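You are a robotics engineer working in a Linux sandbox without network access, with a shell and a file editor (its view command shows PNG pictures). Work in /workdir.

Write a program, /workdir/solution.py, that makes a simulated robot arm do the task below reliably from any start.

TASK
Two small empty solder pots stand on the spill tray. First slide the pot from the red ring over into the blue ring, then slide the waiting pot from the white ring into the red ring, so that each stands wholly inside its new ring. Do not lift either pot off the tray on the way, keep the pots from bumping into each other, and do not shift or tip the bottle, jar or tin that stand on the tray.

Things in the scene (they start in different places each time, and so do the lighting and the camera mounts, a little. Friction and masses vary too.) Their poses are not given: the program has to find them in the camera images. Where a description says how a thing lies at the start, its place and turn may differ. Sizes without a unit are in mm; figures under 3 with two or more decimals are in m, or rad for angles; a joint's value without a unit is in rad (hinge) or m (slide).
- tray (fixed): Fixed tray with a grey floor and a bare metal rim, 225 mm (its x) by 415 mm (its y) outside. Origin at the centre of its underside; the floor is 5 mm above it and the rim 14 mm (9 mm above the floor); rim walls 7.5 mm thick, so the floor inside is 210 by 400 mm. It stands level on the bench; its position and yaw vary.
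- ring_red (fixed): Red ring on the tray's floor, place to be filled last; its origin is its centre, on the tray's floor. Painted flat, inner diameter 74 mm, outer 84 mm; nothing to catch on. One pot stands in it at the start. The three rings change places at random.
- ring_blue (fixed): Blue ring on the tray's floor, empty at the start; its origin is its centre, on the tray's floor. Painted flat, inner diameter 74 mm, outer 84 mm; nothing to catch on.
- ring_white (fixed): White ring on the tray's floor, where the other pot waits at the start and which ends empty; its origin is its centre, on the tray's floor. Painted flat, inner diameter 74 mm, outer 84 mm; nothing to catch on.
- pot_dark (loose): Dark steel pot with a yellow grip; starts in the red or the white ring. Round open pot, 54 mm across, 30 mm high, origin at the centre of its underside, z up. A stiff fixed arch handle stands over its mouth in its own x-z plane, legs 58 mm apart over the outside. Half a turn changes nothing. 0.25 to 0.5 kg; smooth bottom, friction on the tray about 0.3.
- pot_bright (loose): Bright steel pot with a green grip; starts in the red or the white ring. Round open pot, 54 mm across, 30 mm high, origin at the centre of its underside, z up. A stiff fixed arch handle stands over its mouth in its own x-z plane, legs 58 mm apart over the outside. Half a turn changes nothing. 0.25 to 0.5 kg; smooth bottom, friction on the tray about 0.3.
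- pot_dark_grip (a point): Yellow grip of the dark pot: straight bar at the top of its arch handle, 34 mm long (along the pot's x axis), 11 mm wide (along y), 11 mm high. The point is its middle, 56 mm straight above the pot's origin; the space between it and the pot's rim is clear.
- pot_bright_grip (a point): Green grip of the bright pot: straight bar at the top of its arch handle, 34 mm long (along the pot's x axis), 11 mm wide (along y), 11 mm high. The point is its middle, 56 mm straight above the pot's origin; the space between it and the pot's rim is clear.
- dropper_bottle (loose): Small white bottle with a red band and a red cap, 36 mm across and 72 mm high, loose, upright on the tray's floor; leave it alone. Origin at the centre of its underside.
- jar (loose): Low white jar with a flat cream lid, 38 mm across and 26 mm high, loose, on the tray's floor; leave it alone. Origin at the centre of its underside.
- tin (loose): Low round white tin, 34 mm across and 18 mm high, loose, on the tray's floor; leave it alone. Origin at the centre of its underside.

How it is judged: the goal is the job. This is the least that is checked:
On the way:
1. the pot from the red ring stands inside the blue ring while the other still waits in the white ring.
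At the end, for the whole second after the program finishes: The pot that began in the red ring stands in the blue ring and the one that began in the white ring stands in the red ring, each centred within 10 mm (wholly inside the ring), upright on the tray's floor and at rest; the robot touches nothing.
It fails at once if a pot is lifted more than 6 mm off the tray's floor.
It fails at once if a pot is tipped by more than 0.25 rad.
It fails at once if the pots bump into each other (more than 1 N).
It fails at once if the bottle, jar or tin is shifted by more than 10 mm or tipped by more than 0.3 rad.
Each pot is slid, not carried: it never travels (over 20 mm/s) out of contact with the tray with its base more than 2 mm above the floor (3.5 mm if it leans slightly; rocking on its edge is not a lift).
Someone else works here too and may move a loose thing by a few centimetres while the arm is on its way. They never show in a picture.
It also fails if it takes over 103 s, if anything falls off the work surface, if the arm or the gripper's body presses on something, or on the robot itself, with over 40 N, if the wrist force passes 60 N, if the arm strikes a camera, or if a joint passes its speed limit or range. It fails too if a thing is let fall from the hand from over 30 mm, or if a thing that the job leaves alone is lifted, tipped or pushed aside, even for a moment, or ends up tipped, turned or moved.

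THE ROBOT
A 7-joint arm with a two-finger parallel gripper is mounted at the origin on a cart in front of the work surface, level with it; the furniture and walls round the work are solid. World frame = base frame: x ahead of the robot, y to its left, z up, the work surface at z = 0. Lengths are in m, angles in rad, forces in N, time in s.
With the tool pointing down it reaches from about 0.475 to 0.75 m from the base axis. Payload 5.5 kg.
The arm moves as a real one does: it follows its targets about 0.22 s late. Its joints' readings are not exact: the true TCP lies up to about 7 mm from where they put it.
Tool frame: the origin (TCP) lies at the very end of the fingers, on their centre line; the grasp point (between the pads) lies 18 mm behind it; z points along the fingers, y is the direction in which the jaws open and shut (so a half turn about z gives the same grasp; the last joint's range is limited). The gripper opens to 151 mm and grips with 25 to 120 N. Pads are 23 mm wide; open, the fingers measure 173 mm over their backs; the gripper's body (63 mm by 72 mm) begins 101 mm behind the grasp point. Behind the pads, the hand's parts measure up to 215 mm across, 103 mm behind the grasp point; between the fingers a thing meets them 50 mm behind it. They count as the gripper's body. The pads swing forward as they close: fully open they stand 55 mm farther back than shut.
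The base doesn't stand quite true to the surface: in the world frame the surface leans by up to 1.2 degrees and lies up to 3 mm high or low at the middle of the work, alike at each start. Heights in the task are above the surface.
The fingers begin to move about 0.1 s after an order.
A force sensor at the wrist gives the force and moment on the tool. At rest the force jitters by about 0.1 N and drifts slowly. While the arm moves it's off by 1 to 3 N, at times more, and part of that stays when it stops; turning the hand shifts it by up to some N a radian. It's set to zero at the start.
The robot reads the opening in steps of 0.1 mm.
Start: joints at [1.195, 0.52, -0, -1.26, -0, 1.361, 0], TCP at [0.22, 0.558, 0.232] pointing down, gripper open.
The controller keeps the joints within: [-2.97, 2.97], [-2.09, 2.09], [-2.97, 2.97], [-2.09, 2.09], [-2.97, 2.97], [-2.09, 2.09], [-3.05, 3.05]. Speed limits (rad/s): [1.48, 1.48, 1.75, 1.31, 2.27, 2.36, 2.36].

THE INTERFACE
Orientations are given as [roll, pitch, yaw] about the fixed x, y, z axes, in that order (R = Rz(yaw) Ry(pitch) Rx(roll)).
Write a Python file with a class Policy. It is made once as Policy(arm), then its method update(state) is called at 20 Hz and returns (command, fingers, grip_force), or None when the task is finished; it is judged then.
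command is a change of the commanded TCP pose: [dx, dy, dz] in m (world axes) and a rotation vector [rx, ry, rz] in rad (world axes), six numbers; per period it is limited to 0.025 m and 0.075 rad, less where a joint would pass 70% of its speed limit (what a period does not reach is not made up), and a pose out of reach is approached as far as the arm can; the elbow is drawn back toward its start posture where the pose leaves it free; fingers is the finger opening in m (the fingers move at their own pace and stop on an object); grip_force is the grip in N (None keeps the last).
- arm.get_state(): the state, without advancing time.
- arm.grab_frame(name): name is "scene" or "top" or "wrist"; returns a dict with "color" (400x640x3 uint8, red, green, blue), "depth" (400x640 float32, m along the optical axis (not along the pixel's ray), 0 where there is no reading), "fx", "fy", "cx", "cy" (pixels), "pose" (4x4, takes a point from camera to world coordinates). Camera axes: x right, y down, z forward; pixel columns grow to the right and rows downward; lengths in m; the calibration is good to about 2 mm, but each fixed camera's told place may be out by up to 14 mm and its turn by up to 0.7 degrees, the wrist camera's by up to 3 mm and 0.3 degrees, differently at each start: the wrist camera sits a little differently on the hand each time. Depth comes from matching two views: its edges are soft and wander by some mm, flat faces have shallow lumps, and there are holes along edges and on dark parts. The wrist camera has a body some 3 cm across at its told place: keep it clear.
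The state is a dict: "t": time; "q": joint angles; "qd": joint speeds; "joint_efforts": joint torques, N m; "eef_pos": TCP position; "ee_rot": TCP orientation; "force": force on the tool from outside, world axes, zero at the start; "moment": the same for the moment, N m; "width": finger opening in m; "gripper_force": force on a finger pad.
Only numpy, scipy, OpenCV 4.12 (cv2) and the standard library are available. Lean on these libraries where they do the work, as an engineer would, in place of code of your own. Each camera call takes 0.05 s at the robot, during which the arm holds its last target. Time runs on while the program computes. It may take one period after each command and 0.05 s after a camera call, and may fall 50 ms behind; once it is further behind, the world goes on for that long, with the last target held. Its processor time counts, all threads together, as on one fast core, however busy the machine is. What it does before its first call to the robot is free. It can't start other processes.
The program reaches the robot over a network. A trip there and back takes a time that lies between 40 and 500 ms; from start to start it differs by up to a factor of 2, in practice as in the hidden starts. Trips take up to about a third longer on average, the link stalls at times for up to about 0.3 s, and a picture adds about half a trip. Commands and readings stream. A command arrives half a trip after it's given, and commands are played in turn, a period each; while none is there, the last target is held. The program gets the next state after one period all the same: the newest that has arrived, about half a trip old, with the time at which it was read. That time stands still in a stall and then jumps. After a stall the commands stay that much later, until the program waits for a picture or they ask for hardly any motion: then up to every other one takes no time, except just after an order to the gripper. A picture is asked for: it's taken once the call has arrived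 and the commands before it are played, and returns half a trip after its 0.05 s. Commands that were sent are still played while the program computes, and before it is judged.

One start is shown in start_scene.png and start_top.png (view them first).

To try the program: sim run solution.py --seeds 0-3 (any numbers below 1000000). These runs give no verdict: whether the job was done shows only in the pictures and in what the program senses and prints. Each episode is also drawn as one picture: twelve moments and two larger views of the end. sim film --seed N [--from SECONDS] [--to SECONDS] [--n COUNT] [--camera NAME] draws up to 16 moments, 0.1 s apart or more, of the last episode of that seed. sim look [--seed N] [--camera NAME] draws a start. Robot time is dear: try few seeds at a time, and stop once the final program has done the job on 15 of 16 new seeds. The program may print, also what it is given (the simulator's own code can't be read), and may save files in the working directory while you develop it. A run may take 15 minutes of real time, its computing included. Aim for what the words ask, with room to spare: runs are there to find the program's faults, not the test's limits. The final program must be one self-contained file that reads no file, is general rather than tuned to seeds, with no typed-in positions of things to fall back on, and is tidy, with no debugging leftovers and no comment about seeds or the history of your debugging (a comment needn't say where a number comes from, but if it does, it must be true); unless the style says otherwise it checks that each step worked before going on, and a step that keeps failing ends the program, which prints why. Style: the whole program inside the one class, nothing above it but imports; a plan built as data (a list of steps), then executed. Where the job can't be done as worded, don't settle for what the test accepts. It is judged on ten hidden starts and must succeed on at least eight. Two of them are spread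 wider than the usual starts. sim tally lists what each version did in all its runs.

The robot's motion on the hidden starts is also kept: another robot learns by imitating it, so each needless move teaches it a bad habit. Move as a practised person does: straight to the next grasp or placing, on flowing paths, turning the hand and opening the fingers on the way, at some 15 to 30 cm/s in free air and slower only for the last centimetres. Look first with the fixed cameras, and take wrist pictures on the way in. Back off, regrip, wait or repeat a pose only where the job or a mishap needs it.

View /workdir/start_scene.png

View /workdir/start_top.png

```bash
cd /workdir; ls -la; sim --help; sim run --help; sim look --help; sim film --help; python -V; nproc
```

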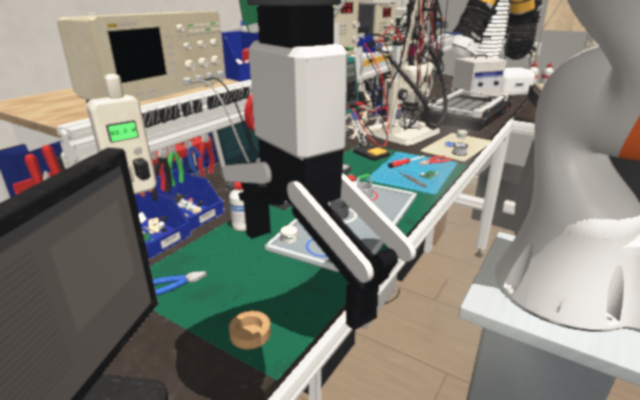

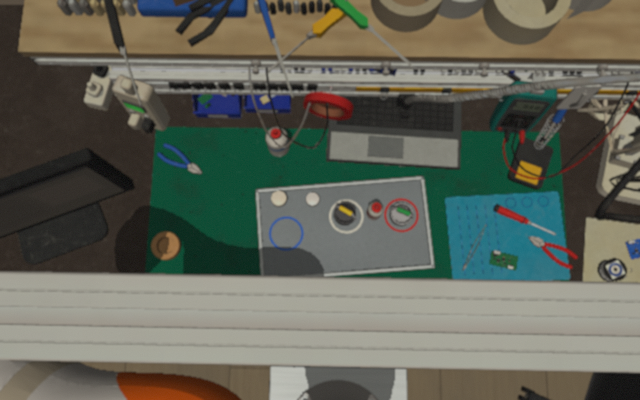

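```text
total 644
drwxr-xr-x  3 agent agent   4096 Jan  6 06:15 .
drwxr-xr-x 23 root  root    4096 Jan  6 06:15 ..
drwxr-xr-x  2 agent agent   4096 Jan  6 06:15 pics
-rw-r--r--  1 agent agent 307247 Jan  1  1970 start_scene.png
-rw-r--r--  1 agent agent 334281 Jan  1  1970 start_top.png
usage: sim [-h] {run,look,film,tally} ...

positional arguments:
  {run,look,film,tally}

options:
  -h, --help            show this help message and exit
usage: sim run [-h] [--seeds SEEDS] [--film] program

positional arguments:
  program

options:
  -h, --help     show this help message and exit
  --seeds SEEDS
  --film
usage: sim look [-h] [--seed SEED] [--camera CAMERA]

options:
  -h, --help       show this help message and exit
  --seed SEED
  --camera CAMERA
usage: sim film [-h] [--seed SEED] [--from START] [--to STOP] [--n N]
                [--camera CAMERA]

options:
  -h, --help       show this help message and exit
  --seed SEED
  --from START
  --to STOP
  --n N
  --camera CAMERA
Python 3.13.15
4
```

```bash
cd /workdir; for s in 0 1 2 3 4 5 6 7 8 9 10 11; do sim look --seed $s --camera top; done; sim look --seed 0 --camera wrist; ls pics; sim tally; python -c "import cv2,scipy,numpy;print(cv2.__version__,scipy.__version__,numpy.__version__)"; python -c "import matplotlib"
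```

```text
picture: /workdir/pics/look_1.png
picture: /workdir/pics/look_2.png
picture: /workdir/pics/look_3.png
picture: /workdir/pics/look_4.png
picture: /workdir/pics/look_5.png
picture: /workdir/pics/look_6.png
picture: /workdir/pics/look_7.png
picture: /workdir/pics/look_8.png
picture: /workdir/pics/look_9.png
picture: /workdir/pics/look_10.png
picture: /workdir/pics/look_11.png
picture: /workdir/pics/look_12.png
picture: /workdir/pics/look_13.png
look_1.png
look_10.png
look_11.png
look_12.png
look_13.png
look_2.png
look_3.png
look_4.png
look_5.png
look_6.png
look_7.png
look_8.png
look_9.png
no runs yet
4.12.0 1.16.1 2.3.5
Traceback (most recent call last):
  File "<string>", line 1, in <module>
    import matplotlib
ModuleNotFoundError: No module named 'matplotlib'
```

```bash
cd /workdir; python -c "
import cv2,numpy as np
ims=[cv2.imread(f'pics/look_{i}.png') for i in range(1,13)]
print(ims[0].shape)
c=[cv2.resize(i[130:320,200:500],None,fx=2,fy=2,interpolation=cv2.INTER_CUBIC) for i in ims]
cv2.imwrite('pics/m.png',np.vstack([np.hstack(c[i:i+3]) for i in range(0,12,3)]))"
```

View /workdir/pics/m.png

View /workdir/pics/look_13.png

```text
(400, 640, 3)
```

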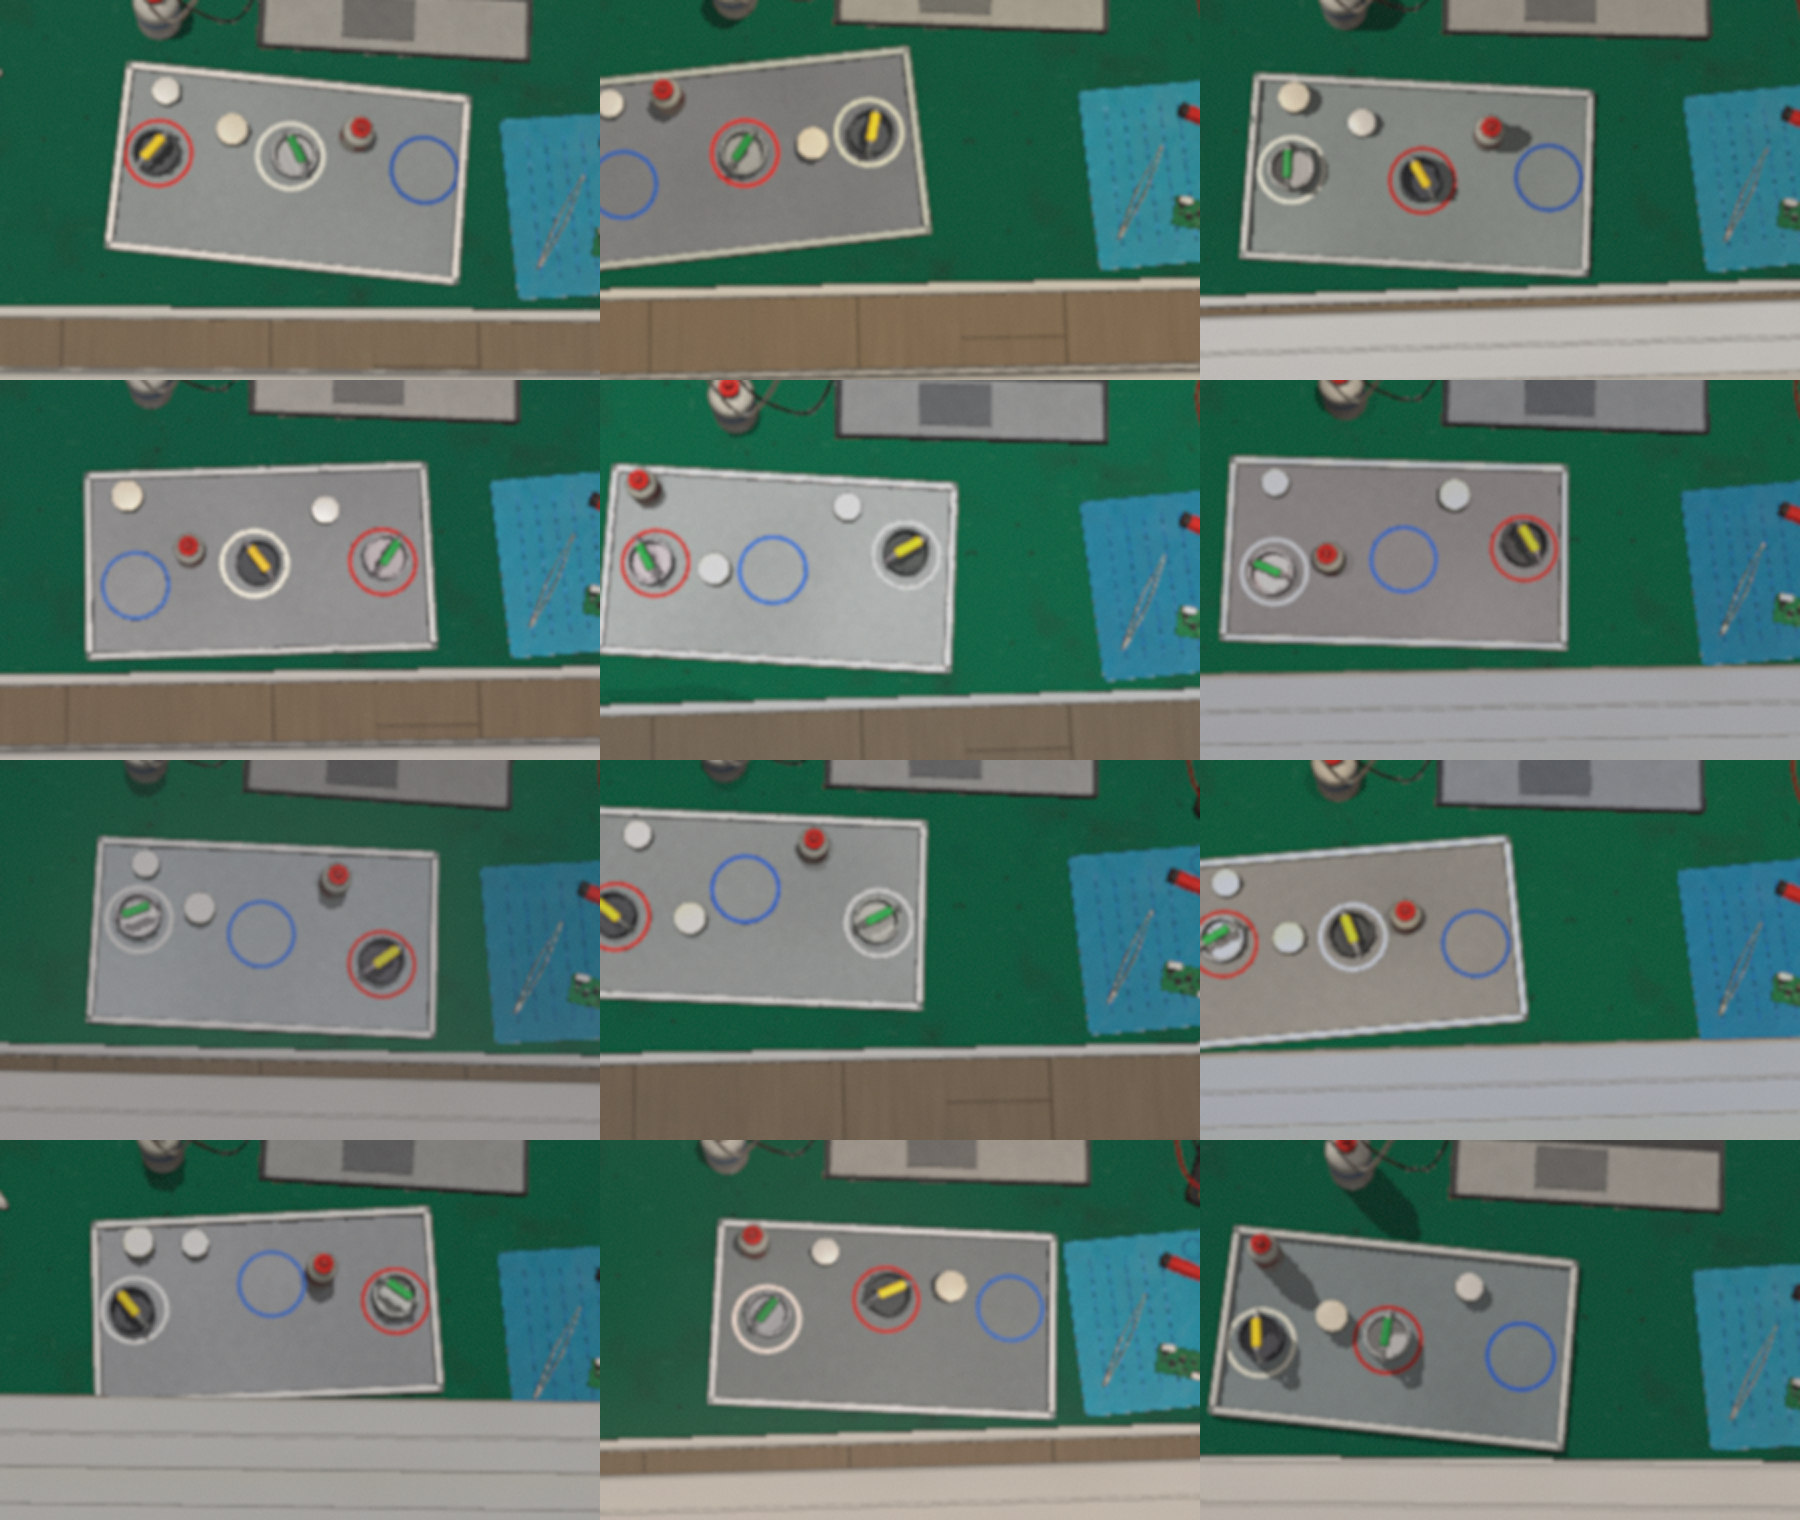

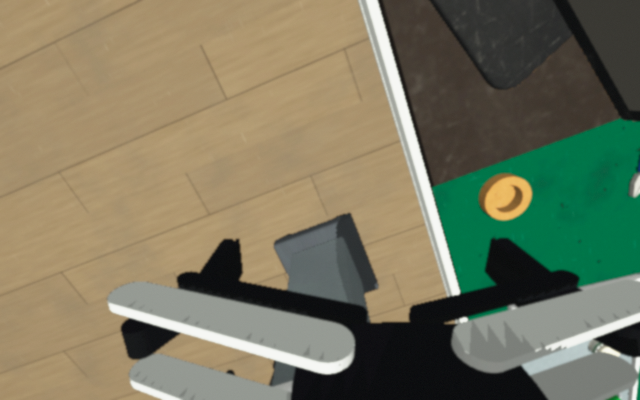

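```bash
cd /workdir; mkdir -p data; cat > probe0.py <<'E'
import numpy as np, pickle, time
class Policy:
    def __init__(s, arm):
        s.arm=arm
    def update(s, st):
        print(st)
        d={}
        for n in ['top','scene','wrist']:
            d[n]=s.arm.grab_frame(n); print(n, s.arm.get_state()['t'], {k:v for k,v in d[n].items() if k not in('color','depth')})
        d['st']=st
        import os
        k=len(os.listdir('/workdir/data'))
        pickle.dump(d,open(f'/workdir/data/start_{k}.pkl','wb'))
        return None
E
sim run probe0.py --seeds 0-1; ls data
```

```text
seed 0: ran (2.93 s)
  peaks (forces smoothed over 0.04 s; joint_speed as a share of its limit): {'wrist_N': 0.02, 'joint_speed': 0.0}
  printed:
    {'t': 0.0, 'q': array([ 1.19499790e+00,  5.20199008e-01,  4.19485045e-06, -1.26019899e+00,
           -7.16206267e-08,  1.36119405e+00,  3.97035317e-06]), 'qd': array([-0.00390115, -0.00148406, -0.00347242,  0.00012724,  0.0020238 ,
            0.00612126,  0.00056922]), 'joint_efforts': array([-7.84921445e-01, -5.84704318e+01, -8.29384119e-01,  2.71299562e+01,
           -7.46927328e-01,  7.04247440e-02,  1.38027169e-02]), 'eef_pos': array([0.22020989, 0.55813725, 0.2320024 ]), 'ee_rot': array([-3.14159064e+00, -6.04247038e-07,  1.19499759e+00]), 'force': array([0., 0., 0.]), 'moment': array([-0.00263328, -0.0017033 , -0.00396087]), 'gripper_force': 0.0, 'width': 0.150752}
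    top 0.3667 {'fx': 573.0258369945542, 'fy': 573.0258369945542, 'cx': 312.7695270663584, 'cy': 198.14178827387403, 'pose': array([[-0.00313006, -0.98722167,  0.15932223,  0.32109782],
           [-0.99992372,  0.00499353,  0.01129724,  0.05591963],
           [-0.01194847, -0.15927472, -0.98716199,  1.36840813],
           [ 0.        ,  0.        ,  0.        ,  1.        ]])}
    scene 0.9417 {'fx': 420.59528654748976, 'fy': 420.59528654748976, 'cx': 319.86380152602095, 'cy': 198.77800246300004, 'pose': array([[-0.87440045, -0.20612031,  0.4392474 ,  0.0560938 ],
           [-0.4847434 ,  0.41057894, -0.77230096,  0.7986402 ],
           [-0.02115882, -0.88822258, -0.45892587,  0.5157657 ],
           [ 0.        ,  0.        ,  0.        ,  1.        ]])}
    wrist 1.45 {'fx': 308.20028521347507, 'fy': 308.20028521347507, 'cx': 324.13660643352216, 'cy': 204.17906589360288, 'pose': array([[ 9.30707323e-01, -3.44561735e-01, -1.22723633e-01,
             2.30559885e-01],
           [-3.65764368e-01, -8.76246438e-01, -3.13701461e-01,
             6.52159673e-01],
           [ 5.53373534e-04,  3.36852179e-01, -9.41557382e-01,
             4.54601733e-01],
           [ 0.00000000e+00,  0.00000000e+00,  0.00000000e+00,
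             1.00000000e+00]])}
seed 1: ran (3.29 s)
  peaks (forces smoothed over 0.04 s; joint_speed as a share of its limit): {'wrist_N': 0.02, 'joint_speed': 0.0}
  printed:
    {'t': 0.0, 'q': array([ 1.19500048e+00,  5.20201373e-01,  5.96351068e-07, -1.26020156e+00,
            6.57290872e-07,  1.36120088e+00, -1.12985741e-06]), 'qd': array([-3.32495051e-03, -2.07062962e-05,  4.04527473e-03,  3.53603711e-03,
            2.51841722e-03,  3.13030887e-03,  1.69810814e-03]), 'joint_efforts': array([-7.82906012e-01, -5.84554350e+01, -8.22174642e-01,  2.71478081e+01,
           -7.33568426e-01,  7.61845414e-02,  1.35679084e-02]), 'eef_pos': array([0.22020853, 0.5581331 , 0.23199997]), 'ee_rot': array([-3.14159171e+00,  1.11540486e-05,  1.19500199e+00]), 'force': array([0., 0., 0.]), 'moment': array([ 0.00390862, -0.00894275,  0.0026458 ]), 'gripper_force': 0.0, 'width': 0.150752}
    top 0.4417 {'fx': 573.0258369945542, 'fy': 573.0258369945542, 'cx': 312.7695270663584, 'cy': 198.14178827387403, 'pose': array([[-0.01890336, -0.99056319,  0.13574695,  0.31088254],
           [-0.99971222,  0.02073187,  0.01206884,  0.04839612],
           [-0.01476924, -0.13547974, -0.99067003,  1.35756051],
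           [ 0.        ,  0.        ,  0.        ,  1.        ]])}
    scene 1.1 {'fx': 420.59528654748976, 'fy': 420.59528654748976, 'cx': 319.86380152602095, 'cy': 198.77800246300004, 'pose': array([[-0.85022649, -0.23770377,  0.46969334,  0.07568149],
           [-0.52637333,  0.39538852, -0.75272773,  0.81942889],
           [-0.00678513, -0.8872231 , -0.46129072,  0.51087898],
           [ 0.        ,  0.        ,  0.        ,  1.        ]])}
    wrist 1.7917 {'fx': 308.20028521347507, 'fy': 308.20028521347507, 'cx': 324.13660643352216, 'cy': 204.17906589360288, 'pose': array([[ 9.30707350e-01, -3.44561599e-01, -1.22723810e-01,
             2.30558289e-01],
           [-3.65764300e-01, -8.76246509e-01, -3.13701342e-01,
             6.52160911e-01],
           [ 5.53125775e-04,  3.36852134e-01, -9.41557398e-01,
             4.54605267e-01],
           [ 0.00000000e+00,  0.00000000e+00,  0.00000000e+00,
             1.00000000e+00]])}
2 run
start_0.pkl
start_1.pkl
```

```bash
cd /workdir; cat > u.py <<'E'
import numpy as np,cv2,pickle
def cloud(f):
    v,u=np.mgrid[:400,:640]; d=f['depth']
    p=np.stack([(u-f['cx'])/f['fx']*d,(v-f['cy'])/f['fy']*d,d],-1)
    return p@f['pose'][:3,:3].T+f['pose'][:3,3]
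def col(z,a,b,valid=None):
    im=cv2.applyColorMap(np.clip((z-a)/(b-a)*255,0,255).astype(np.uint8),cv2.COLORMAP_TURBO)
    if valid is not None: im[~valid]=0
    return im
E
python -c "
from u import *
rows=[]
for k in (0,1):
    f=pickle.load(open(f'data/start_{k}.pkl','rb'))['top'];P=cloud(f);ok=f['depth']>0
    a=col(P[...,2],-0.05,0.5,ok); b=cv2.resize(col(P[...,2],-0.02,0.08,ok)[130:330,170:490],(640,400),interpolation=0)
    rows.append(np.hstack([f['color'][...,::-1],a,b]))
    for (u,v) in [(320,350),(330,130),(330,100),(280,135),(130,100),(400,100),(300,75),(100,190),(400,150)]: print(u,v,P[v,u].round(3))
cv2.imwrite('pics/m.png',np.vstack(rows))"
```

View /workdir/pics/m.png

```text
320 350 [0.298 0.056 1.131]
330 130 [0.706 0.029 0.022]
330 100 [0.321 0.056 1.368]
280 135 [0.668 0.144 0.114]
130 100 [0.68  0.415 0.327]
400 100 [ 0.776 -0.141  0.035]
300 75 [0.321 0.056 1.368]
100 190 [0.542 0.54  0.128]
400 150 [ 0.654 -0.138  0.027]
320 350 [0.281 0.05  1.119]
330 130 [0.659 0.02  0.015]
330 100 [0.311 0.048 1.358]
280 135 [ 0.655  0.142 -0.007]
130 100 [0.652 0.407 0.302]
400 100 [ 0.731 -0.151  0.012]
300 75 [0.703 0.082 0.277]
100 190 [0.527 0.577 0.001]
400 150 [ 0.613 -0.15  -0.013]
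```

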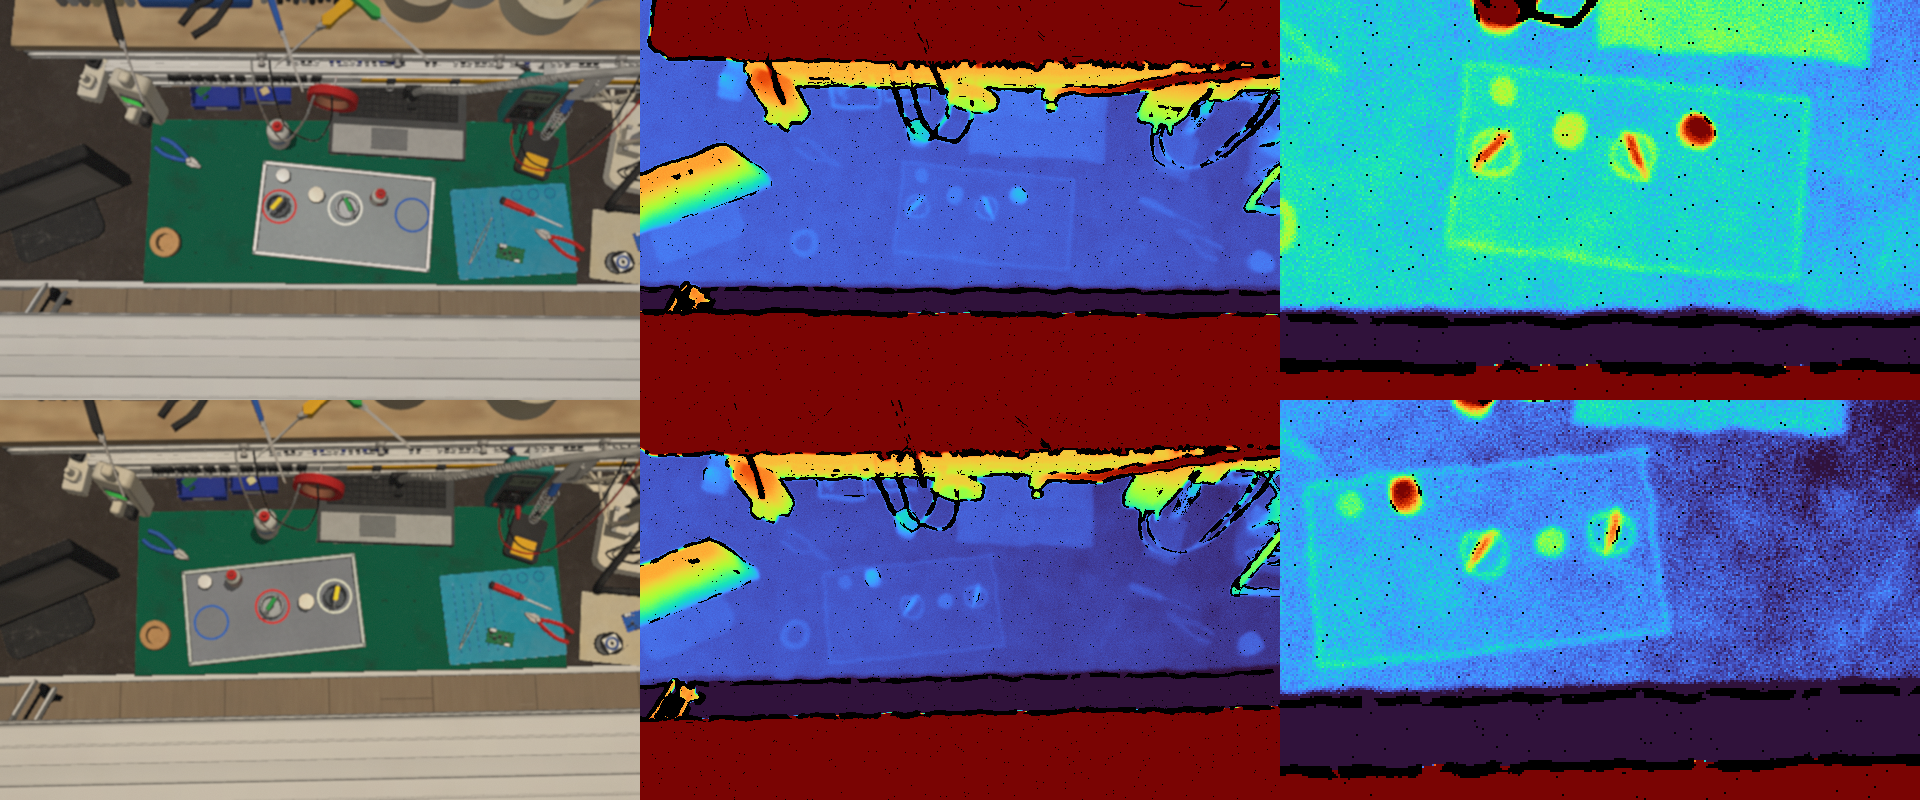

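```bash
cd /workdir; python -c "
from u import *
out=[]
for k in (0,1):
    d=pickle.load(open(f'data/start_{k}.pkl','rb'))
    H=np.full((300,400),-1.)
    for n in ['top','scene','wrist']:
        f=d[n];P=cloud(f)[f['depth']>0]; P=P[P[:,2]<0.9]
        i=((1.0-P[:,0])/0.0033333).astype(int); j=((0.8-P[:,1])/0.0033333).astype(int)
        m=(i>=0)&(i<300)&(j>=0)&(j<400); np.maximum.at(H,(i[m],j[m]),P[m,2])
    H=cv2.dilate(H,np.ones((2,2)))
    im=cv2.resize(col(H,-0.05,0.7,H>-0.5),None,fx=2.4,fy=2.4,interpolation=0)
    for a in range(14):
        cv2.line(im,(a*72,0),(a*72,720),(200,200,200));cv2.putText(im,'%.1f'%(0.8-a*.1),(a*72+2,712),0,.4,(255,255,255))
        cv2.line(im,(0,a*72),(960,a*72),(200,200,200));cv2.putText(im,'%.1f'%(1-a*.1),(2,a*72+12),0,.4,(255,255,255))
    out.append(im)
cv2.imwrite('pics/m.png',np.hstack(out))"
```

View /workdir/pics/m.png

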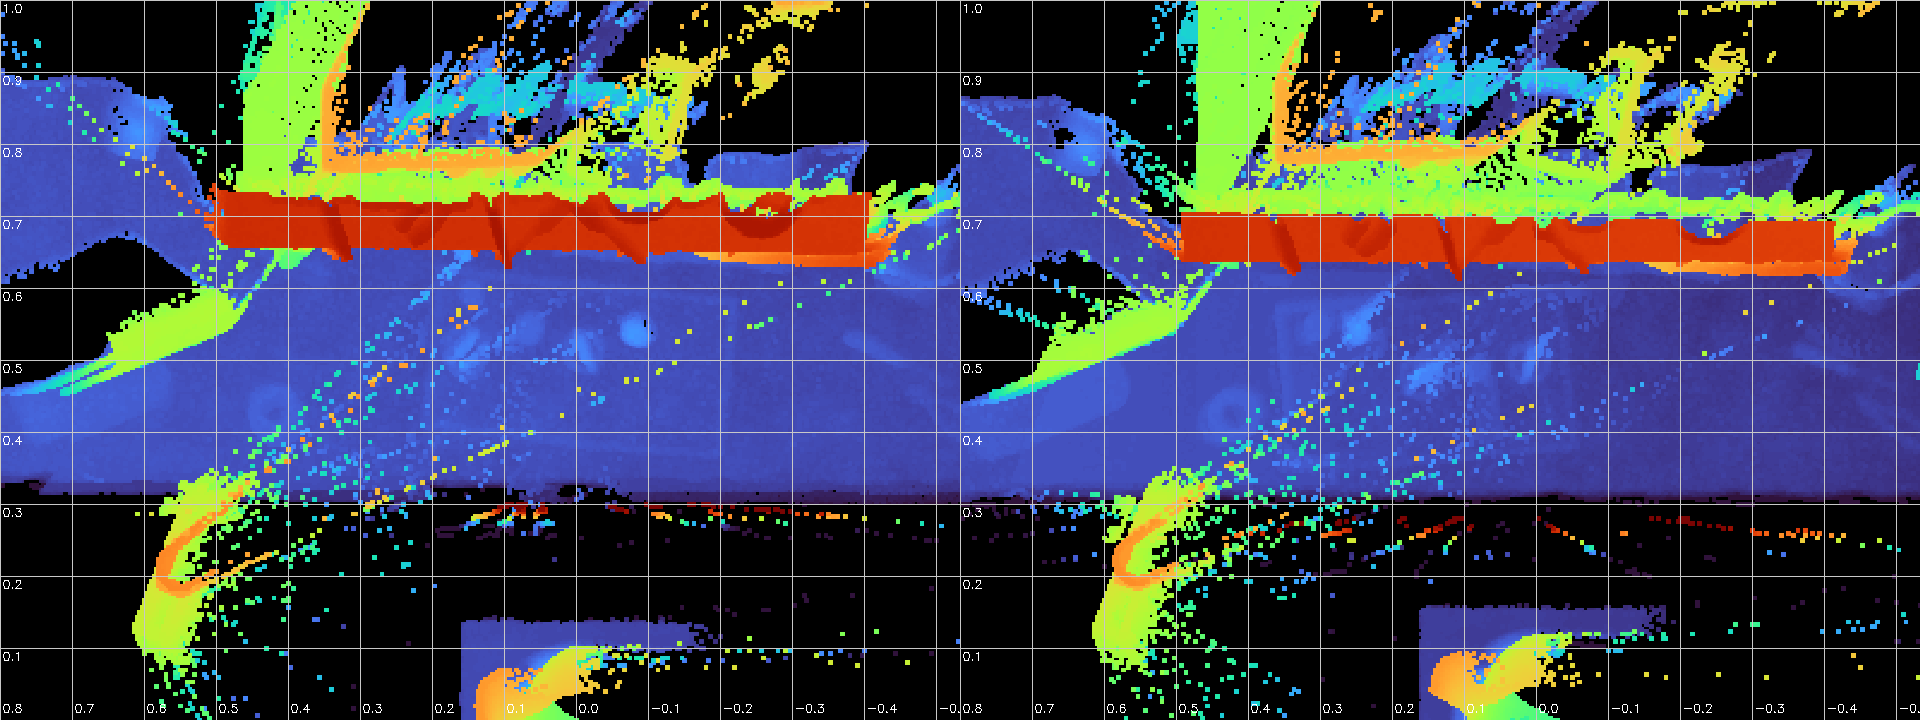

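```bash
cd /workdir; cat > top.py <<'E'
import numpy as np, cv2
class Top:
    @staticmethod
    def cloud(f):
        v,u=np.mgrid[:400,:640]; d=f['depth']
        p=np.stack([(u-f['cx'])/f['fx']*d,(v-f['cy'])/f['fy']*d,d],-1)
        return p@f['pose'][:3,:3].T+f['pose'][:3,3]
    @staticmethod
    def project(f,p):
        c=(p-f['pose'][:3,3])@f['pose'][:3,:3]
        return np.stack([c[...,0]/c[...,2]*f['fx']+f['cx'],c[...,1]/c[...,2]*f['fy']+f['cy']],-1)
    def fit_plane(s,p):
        A=np.c_[p[:,:2],np.ones(len(p))]; c=np.array([0,0,np.median(p[:,2])])
        for tol in (.02,.01,.005,.004):
            k=abs(A@c-p[:,2])<tol; c=np.linalg.lstsq(A[k],p[k,2],rcond=None)[0]
        return c
    def ortho(s,f,pl,h,o,n,res):
        x,y=np.meshgrid(o[0]+res*np.arange(n[0]),o[1]+res*np.arange(n[1]),indexing='ij')
        uv=s.project(f,np.stack([x,y,pl[0]*x+pl[1]*y+pl[2]+h],-1)).astype(np.float32)
        return cv2.remap(f['color'],uv,None,cv2.INTER_LINEAR).astype(np.float32)
    def survey(s,f):
        P=s.cloud(f); k=(f['depth']>0)&(abs(P[...,2])<.05)&(P[...,0]>.3)&(P[...,0]<.7)&(abs(P[...,1])<.45)
        pl=s.fit_plane(P[k][::5]); o=np.array([.25,-.5]); res=.002;n=(275,525)
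        im=s.ortho(f,pl,.005,o,n,res); r,g,b=im.transpose(2,0,1)
        out={}
        yy,xx=np.mgrid[-24:25,-24:25]; K=np.exp(-((np.hypot(xx,yy)*res-.0395)/.0025)**2); K=(K/K.sum()).astype(np.float32)
        for nm,c in dict(red=r-(g+b)/2,blue=b-(r+g)/2,white=im.min(2)).items():
            t=cv2.morphologyEx(cv2.GaussianBlur(c,(0,0),.7),cv2.MORPH_TOPHAT,np.ones((7,7)))
            sc=cv2.filter2D(np.clip(t/20,0,1),-1,K); i=np.unravel_index(sc.argmax(),sc.shape)
            out[nm]=o+res*np.array(i); print(nm,out[nm],sc.max())
        im=s.ortho(f,pl,.056,o,n,res); r,g,b=im.transpose(2,0,1)
        for nm in ('red','white'):
            x,y=np.meshgrid(o[0]+res*np.arange(n[0]),o[1]+res*np.arange(n[1]),indexing='ij')
            m=(np.hypot(x-out[nm][0],y-out[nm][1])<.03)&(g-b>30)&(g>.7*r)
            q=np.c_[x[m],y[m]]; w,V=np.linalg.eigh(np.cov(q.T)); out['pot_'+nm]=np.r_[q.mean(0),np.arctan(V[1,1]/V[0,1])]
        out['plane']=pl
        return out
E
cat > probe1.py <<'E'
import numpy as np, pickle, os, cv2
from scipy.spatial.transform import Rotation as R
E
sed 1d top.py >> probe1.py; cat >> probe1.py <<'E'
class Policy(Top):
    def __init__(s, arm):
        s.arm=arm; s.g=s.run(); s.log=[]; s.fr=[]; s.w=.151
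    def pic(s,n,tag):
        f=s.arm.grab_frame(n); f['tag']=tag; f['name']=n; f['st']=s.arm.get_state(); s.fr.append(f); return f
    def move(s,p,v=.25):
        p=np.array(p); a=s.c.copy(); T=max(1.5*np.linalg.norm((p-a)[:3])/v,1.5*abs(p-a)[3]/1.2,.4); n=int(T*20)+1
        for i in range(1,n+1):
            u=i/n; q=a+(p-a)*(3*u*u-2*u**3); d=q-s.c; s.c=q
            yield np.r_[d[:3],0,0,d[3]],s.w,25
    def hold(s,n):
        for i in range(n): yield np.zeros(6),s.w,25
    def run(s):
        s.c=np.r_[s.st['eef_pos'],s.st['ee_rot'][2]]
        o=s.survey(s.pic('top','start')); print(o); s.w=.045
        for nm in ('red','white'):
            p=o['pot_'+nm]
            for z in (.17,.10):
                yield from s.move([p[0]-(z-.1)*.3,p[1],z,p[2]])
                s.pic('wrist',f'{nm}{z}moving')
                yield from s.hold(6)
                s.pic('wrist',f'{nm}{z}')
            s.pic('top',nm)
        s.pic('scene','end')
        k=len([x for x in os.listdir('/workdir/data') if x.startswith('p1')])
        pickle.dump(dict(fr=s.fr,log=s.log,o=o),open(f'/workdir/data/p1_{k}.pkl','wb'))
    def update(s, st):
        s.st=st; r=next(s.g,None); s.log.append((st,s.c.copy())); return r
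E
python -c "
from top import *;import pickle
for k in (0,1): print(Top().survey(pickle.load(open(f'data/start_{k}.pkl','rb'))['top']))"
```

```text
red [0.522 0.152] 0.99598837
blue [ 0.5   -0.164] 0.98801285
white [ 0.516 -0.006] 0.9811858
{'red': array([0.522, 0.152]), 'blue': array([ 0.5  , -0.164]), 'white': array([ 0.516, -0.006]), 'pot_red': array([ 0.52084211,  0.15590977, -0.71692436]), 'pot_white': array([ 0.51778313, -0.00971084,  0.45662716]), 'plane': array([-0.00827026,  0.01096866,  0.01169032])}
red [0.48  0.162] 0.99872875
blue [0.444 0.308] 0.9955892
white [0.502 0.014] 0.99184436
{'red': array([0.48 , 0.162]), 'blue': array([0.444, 0.308]), 'white': array([0.502, 0.014]), 'pot_red': array([ 0.47993548,  0.16096774, -0.56512863]), 'pot_white': array([ 0.5015    ,  0.01016176, -0.23389437]), 'plane': array([-0.0123655 ,  0.02403413, -0.00012231])}
```

```bash
cd /workdir; sim run probe1.py --seeds 0-2; python -c "
from u import *
for k in range(3):
    d=pickle.load(open(f'data/p1_{k}.pkl','rb'))
    ims=[f['color'][...,::-1].copy() for f in d['fr']]
    for i,f in zip(ims,d['fr']): cv2.putText(i,f['tag']+' %.1f'%f['st']['t'],(5,20),0,.7,(0,255,255),2)
    cv2.imwrite(f'pics/m{k}.png',np.vstack([np.hstack(ims[i:i+3]) for i in range(0,12,3)]))"
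```

View /workdir/pics/m0.png

```text
seed 0: ran (14.52 s, 0.05 s of it while the program computed)
  peaks (forces smoothed over 0.04 s; joint_speed as a share of its limit): {'wrist_N': 1.82, 'joint_speed': 0.57}
  printed:
    red [0.522 0.152] 0.99598837
    blue [ 0.5   -0.164] 0.98801285
    white [ 0.516 -0.006] 0.9811858
    {'red': array([0.522, 0.152]), 'blue': array([ 0.5  , -0.164]), 'white': array([ 0.516, -0.006]), 'pot_red': array([ 0.52084211,  0.15590977, -0.71692436]), 'pot_white': array([ 0.51778313, -0.00971084,  0.45662716]), 'plane': array([-0.00827026,  0.01096866,  0.01169032])}
seed 1: ran (15.54 s, 0.05 s of it while the program computed)
  peaks (forces smoothed over 0.04 s; joint_speed as a share of its limit): {'wrist_N': 1.77, 'joint_speed': 0.32}
  printed:
    red [0.48  0.162] 0.99872875
    blue [0.444 0.308] 0.9955892
    white [0.502 0.014] 0.99184436
    {'red': array([0.48 , 0.162]), 'blue': array([0.444, 0.308]), 'white': array([0.502, 0.014]), 'pot_red': array([ 0.47993548,  0.16096774, -0.56512863]), 'pot_white': array([ 0.5015    ,  0.01016176, -0.23389437]), 'plane': array([-0.0123655 ,  0.02403413, -0.00012231])}
seed 2: ran (14.05 s, 0.11 s of it while the program computed)
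  peaks (forces smoothed over 0.04 s; joint_speed as a share of its limit): {'wrist_N': 1.72, 'joint_speed': 0.46}
  printed:
    red [0.474 0.068] 0.9950836
    blue [ 0.472 -0.084] 0.9944403
    white [0.492 0.224] 0.75604755
    {'red': array([0.474, 0.068]), 'blue': array([ 0.472, -0.084]), 'white': array([0.492, 0.224]), 'pot_red': array([0.47413008, 0.06907317, 0.49388692]), 'pot_white': array([ 0.49166265,  0.22412048, -0.01932436]), 'plane': array([-0.0074675 ,  0.01718015,  0.01854123])}
seed 0 drawn, picture: /workdir/pics/film_5_0.png
seed 1 drawn, picture: /workdir/pics/film_5_1.png
seed 2 drawn, picture: /workdir/pics/film_5_2.png
3 run
```

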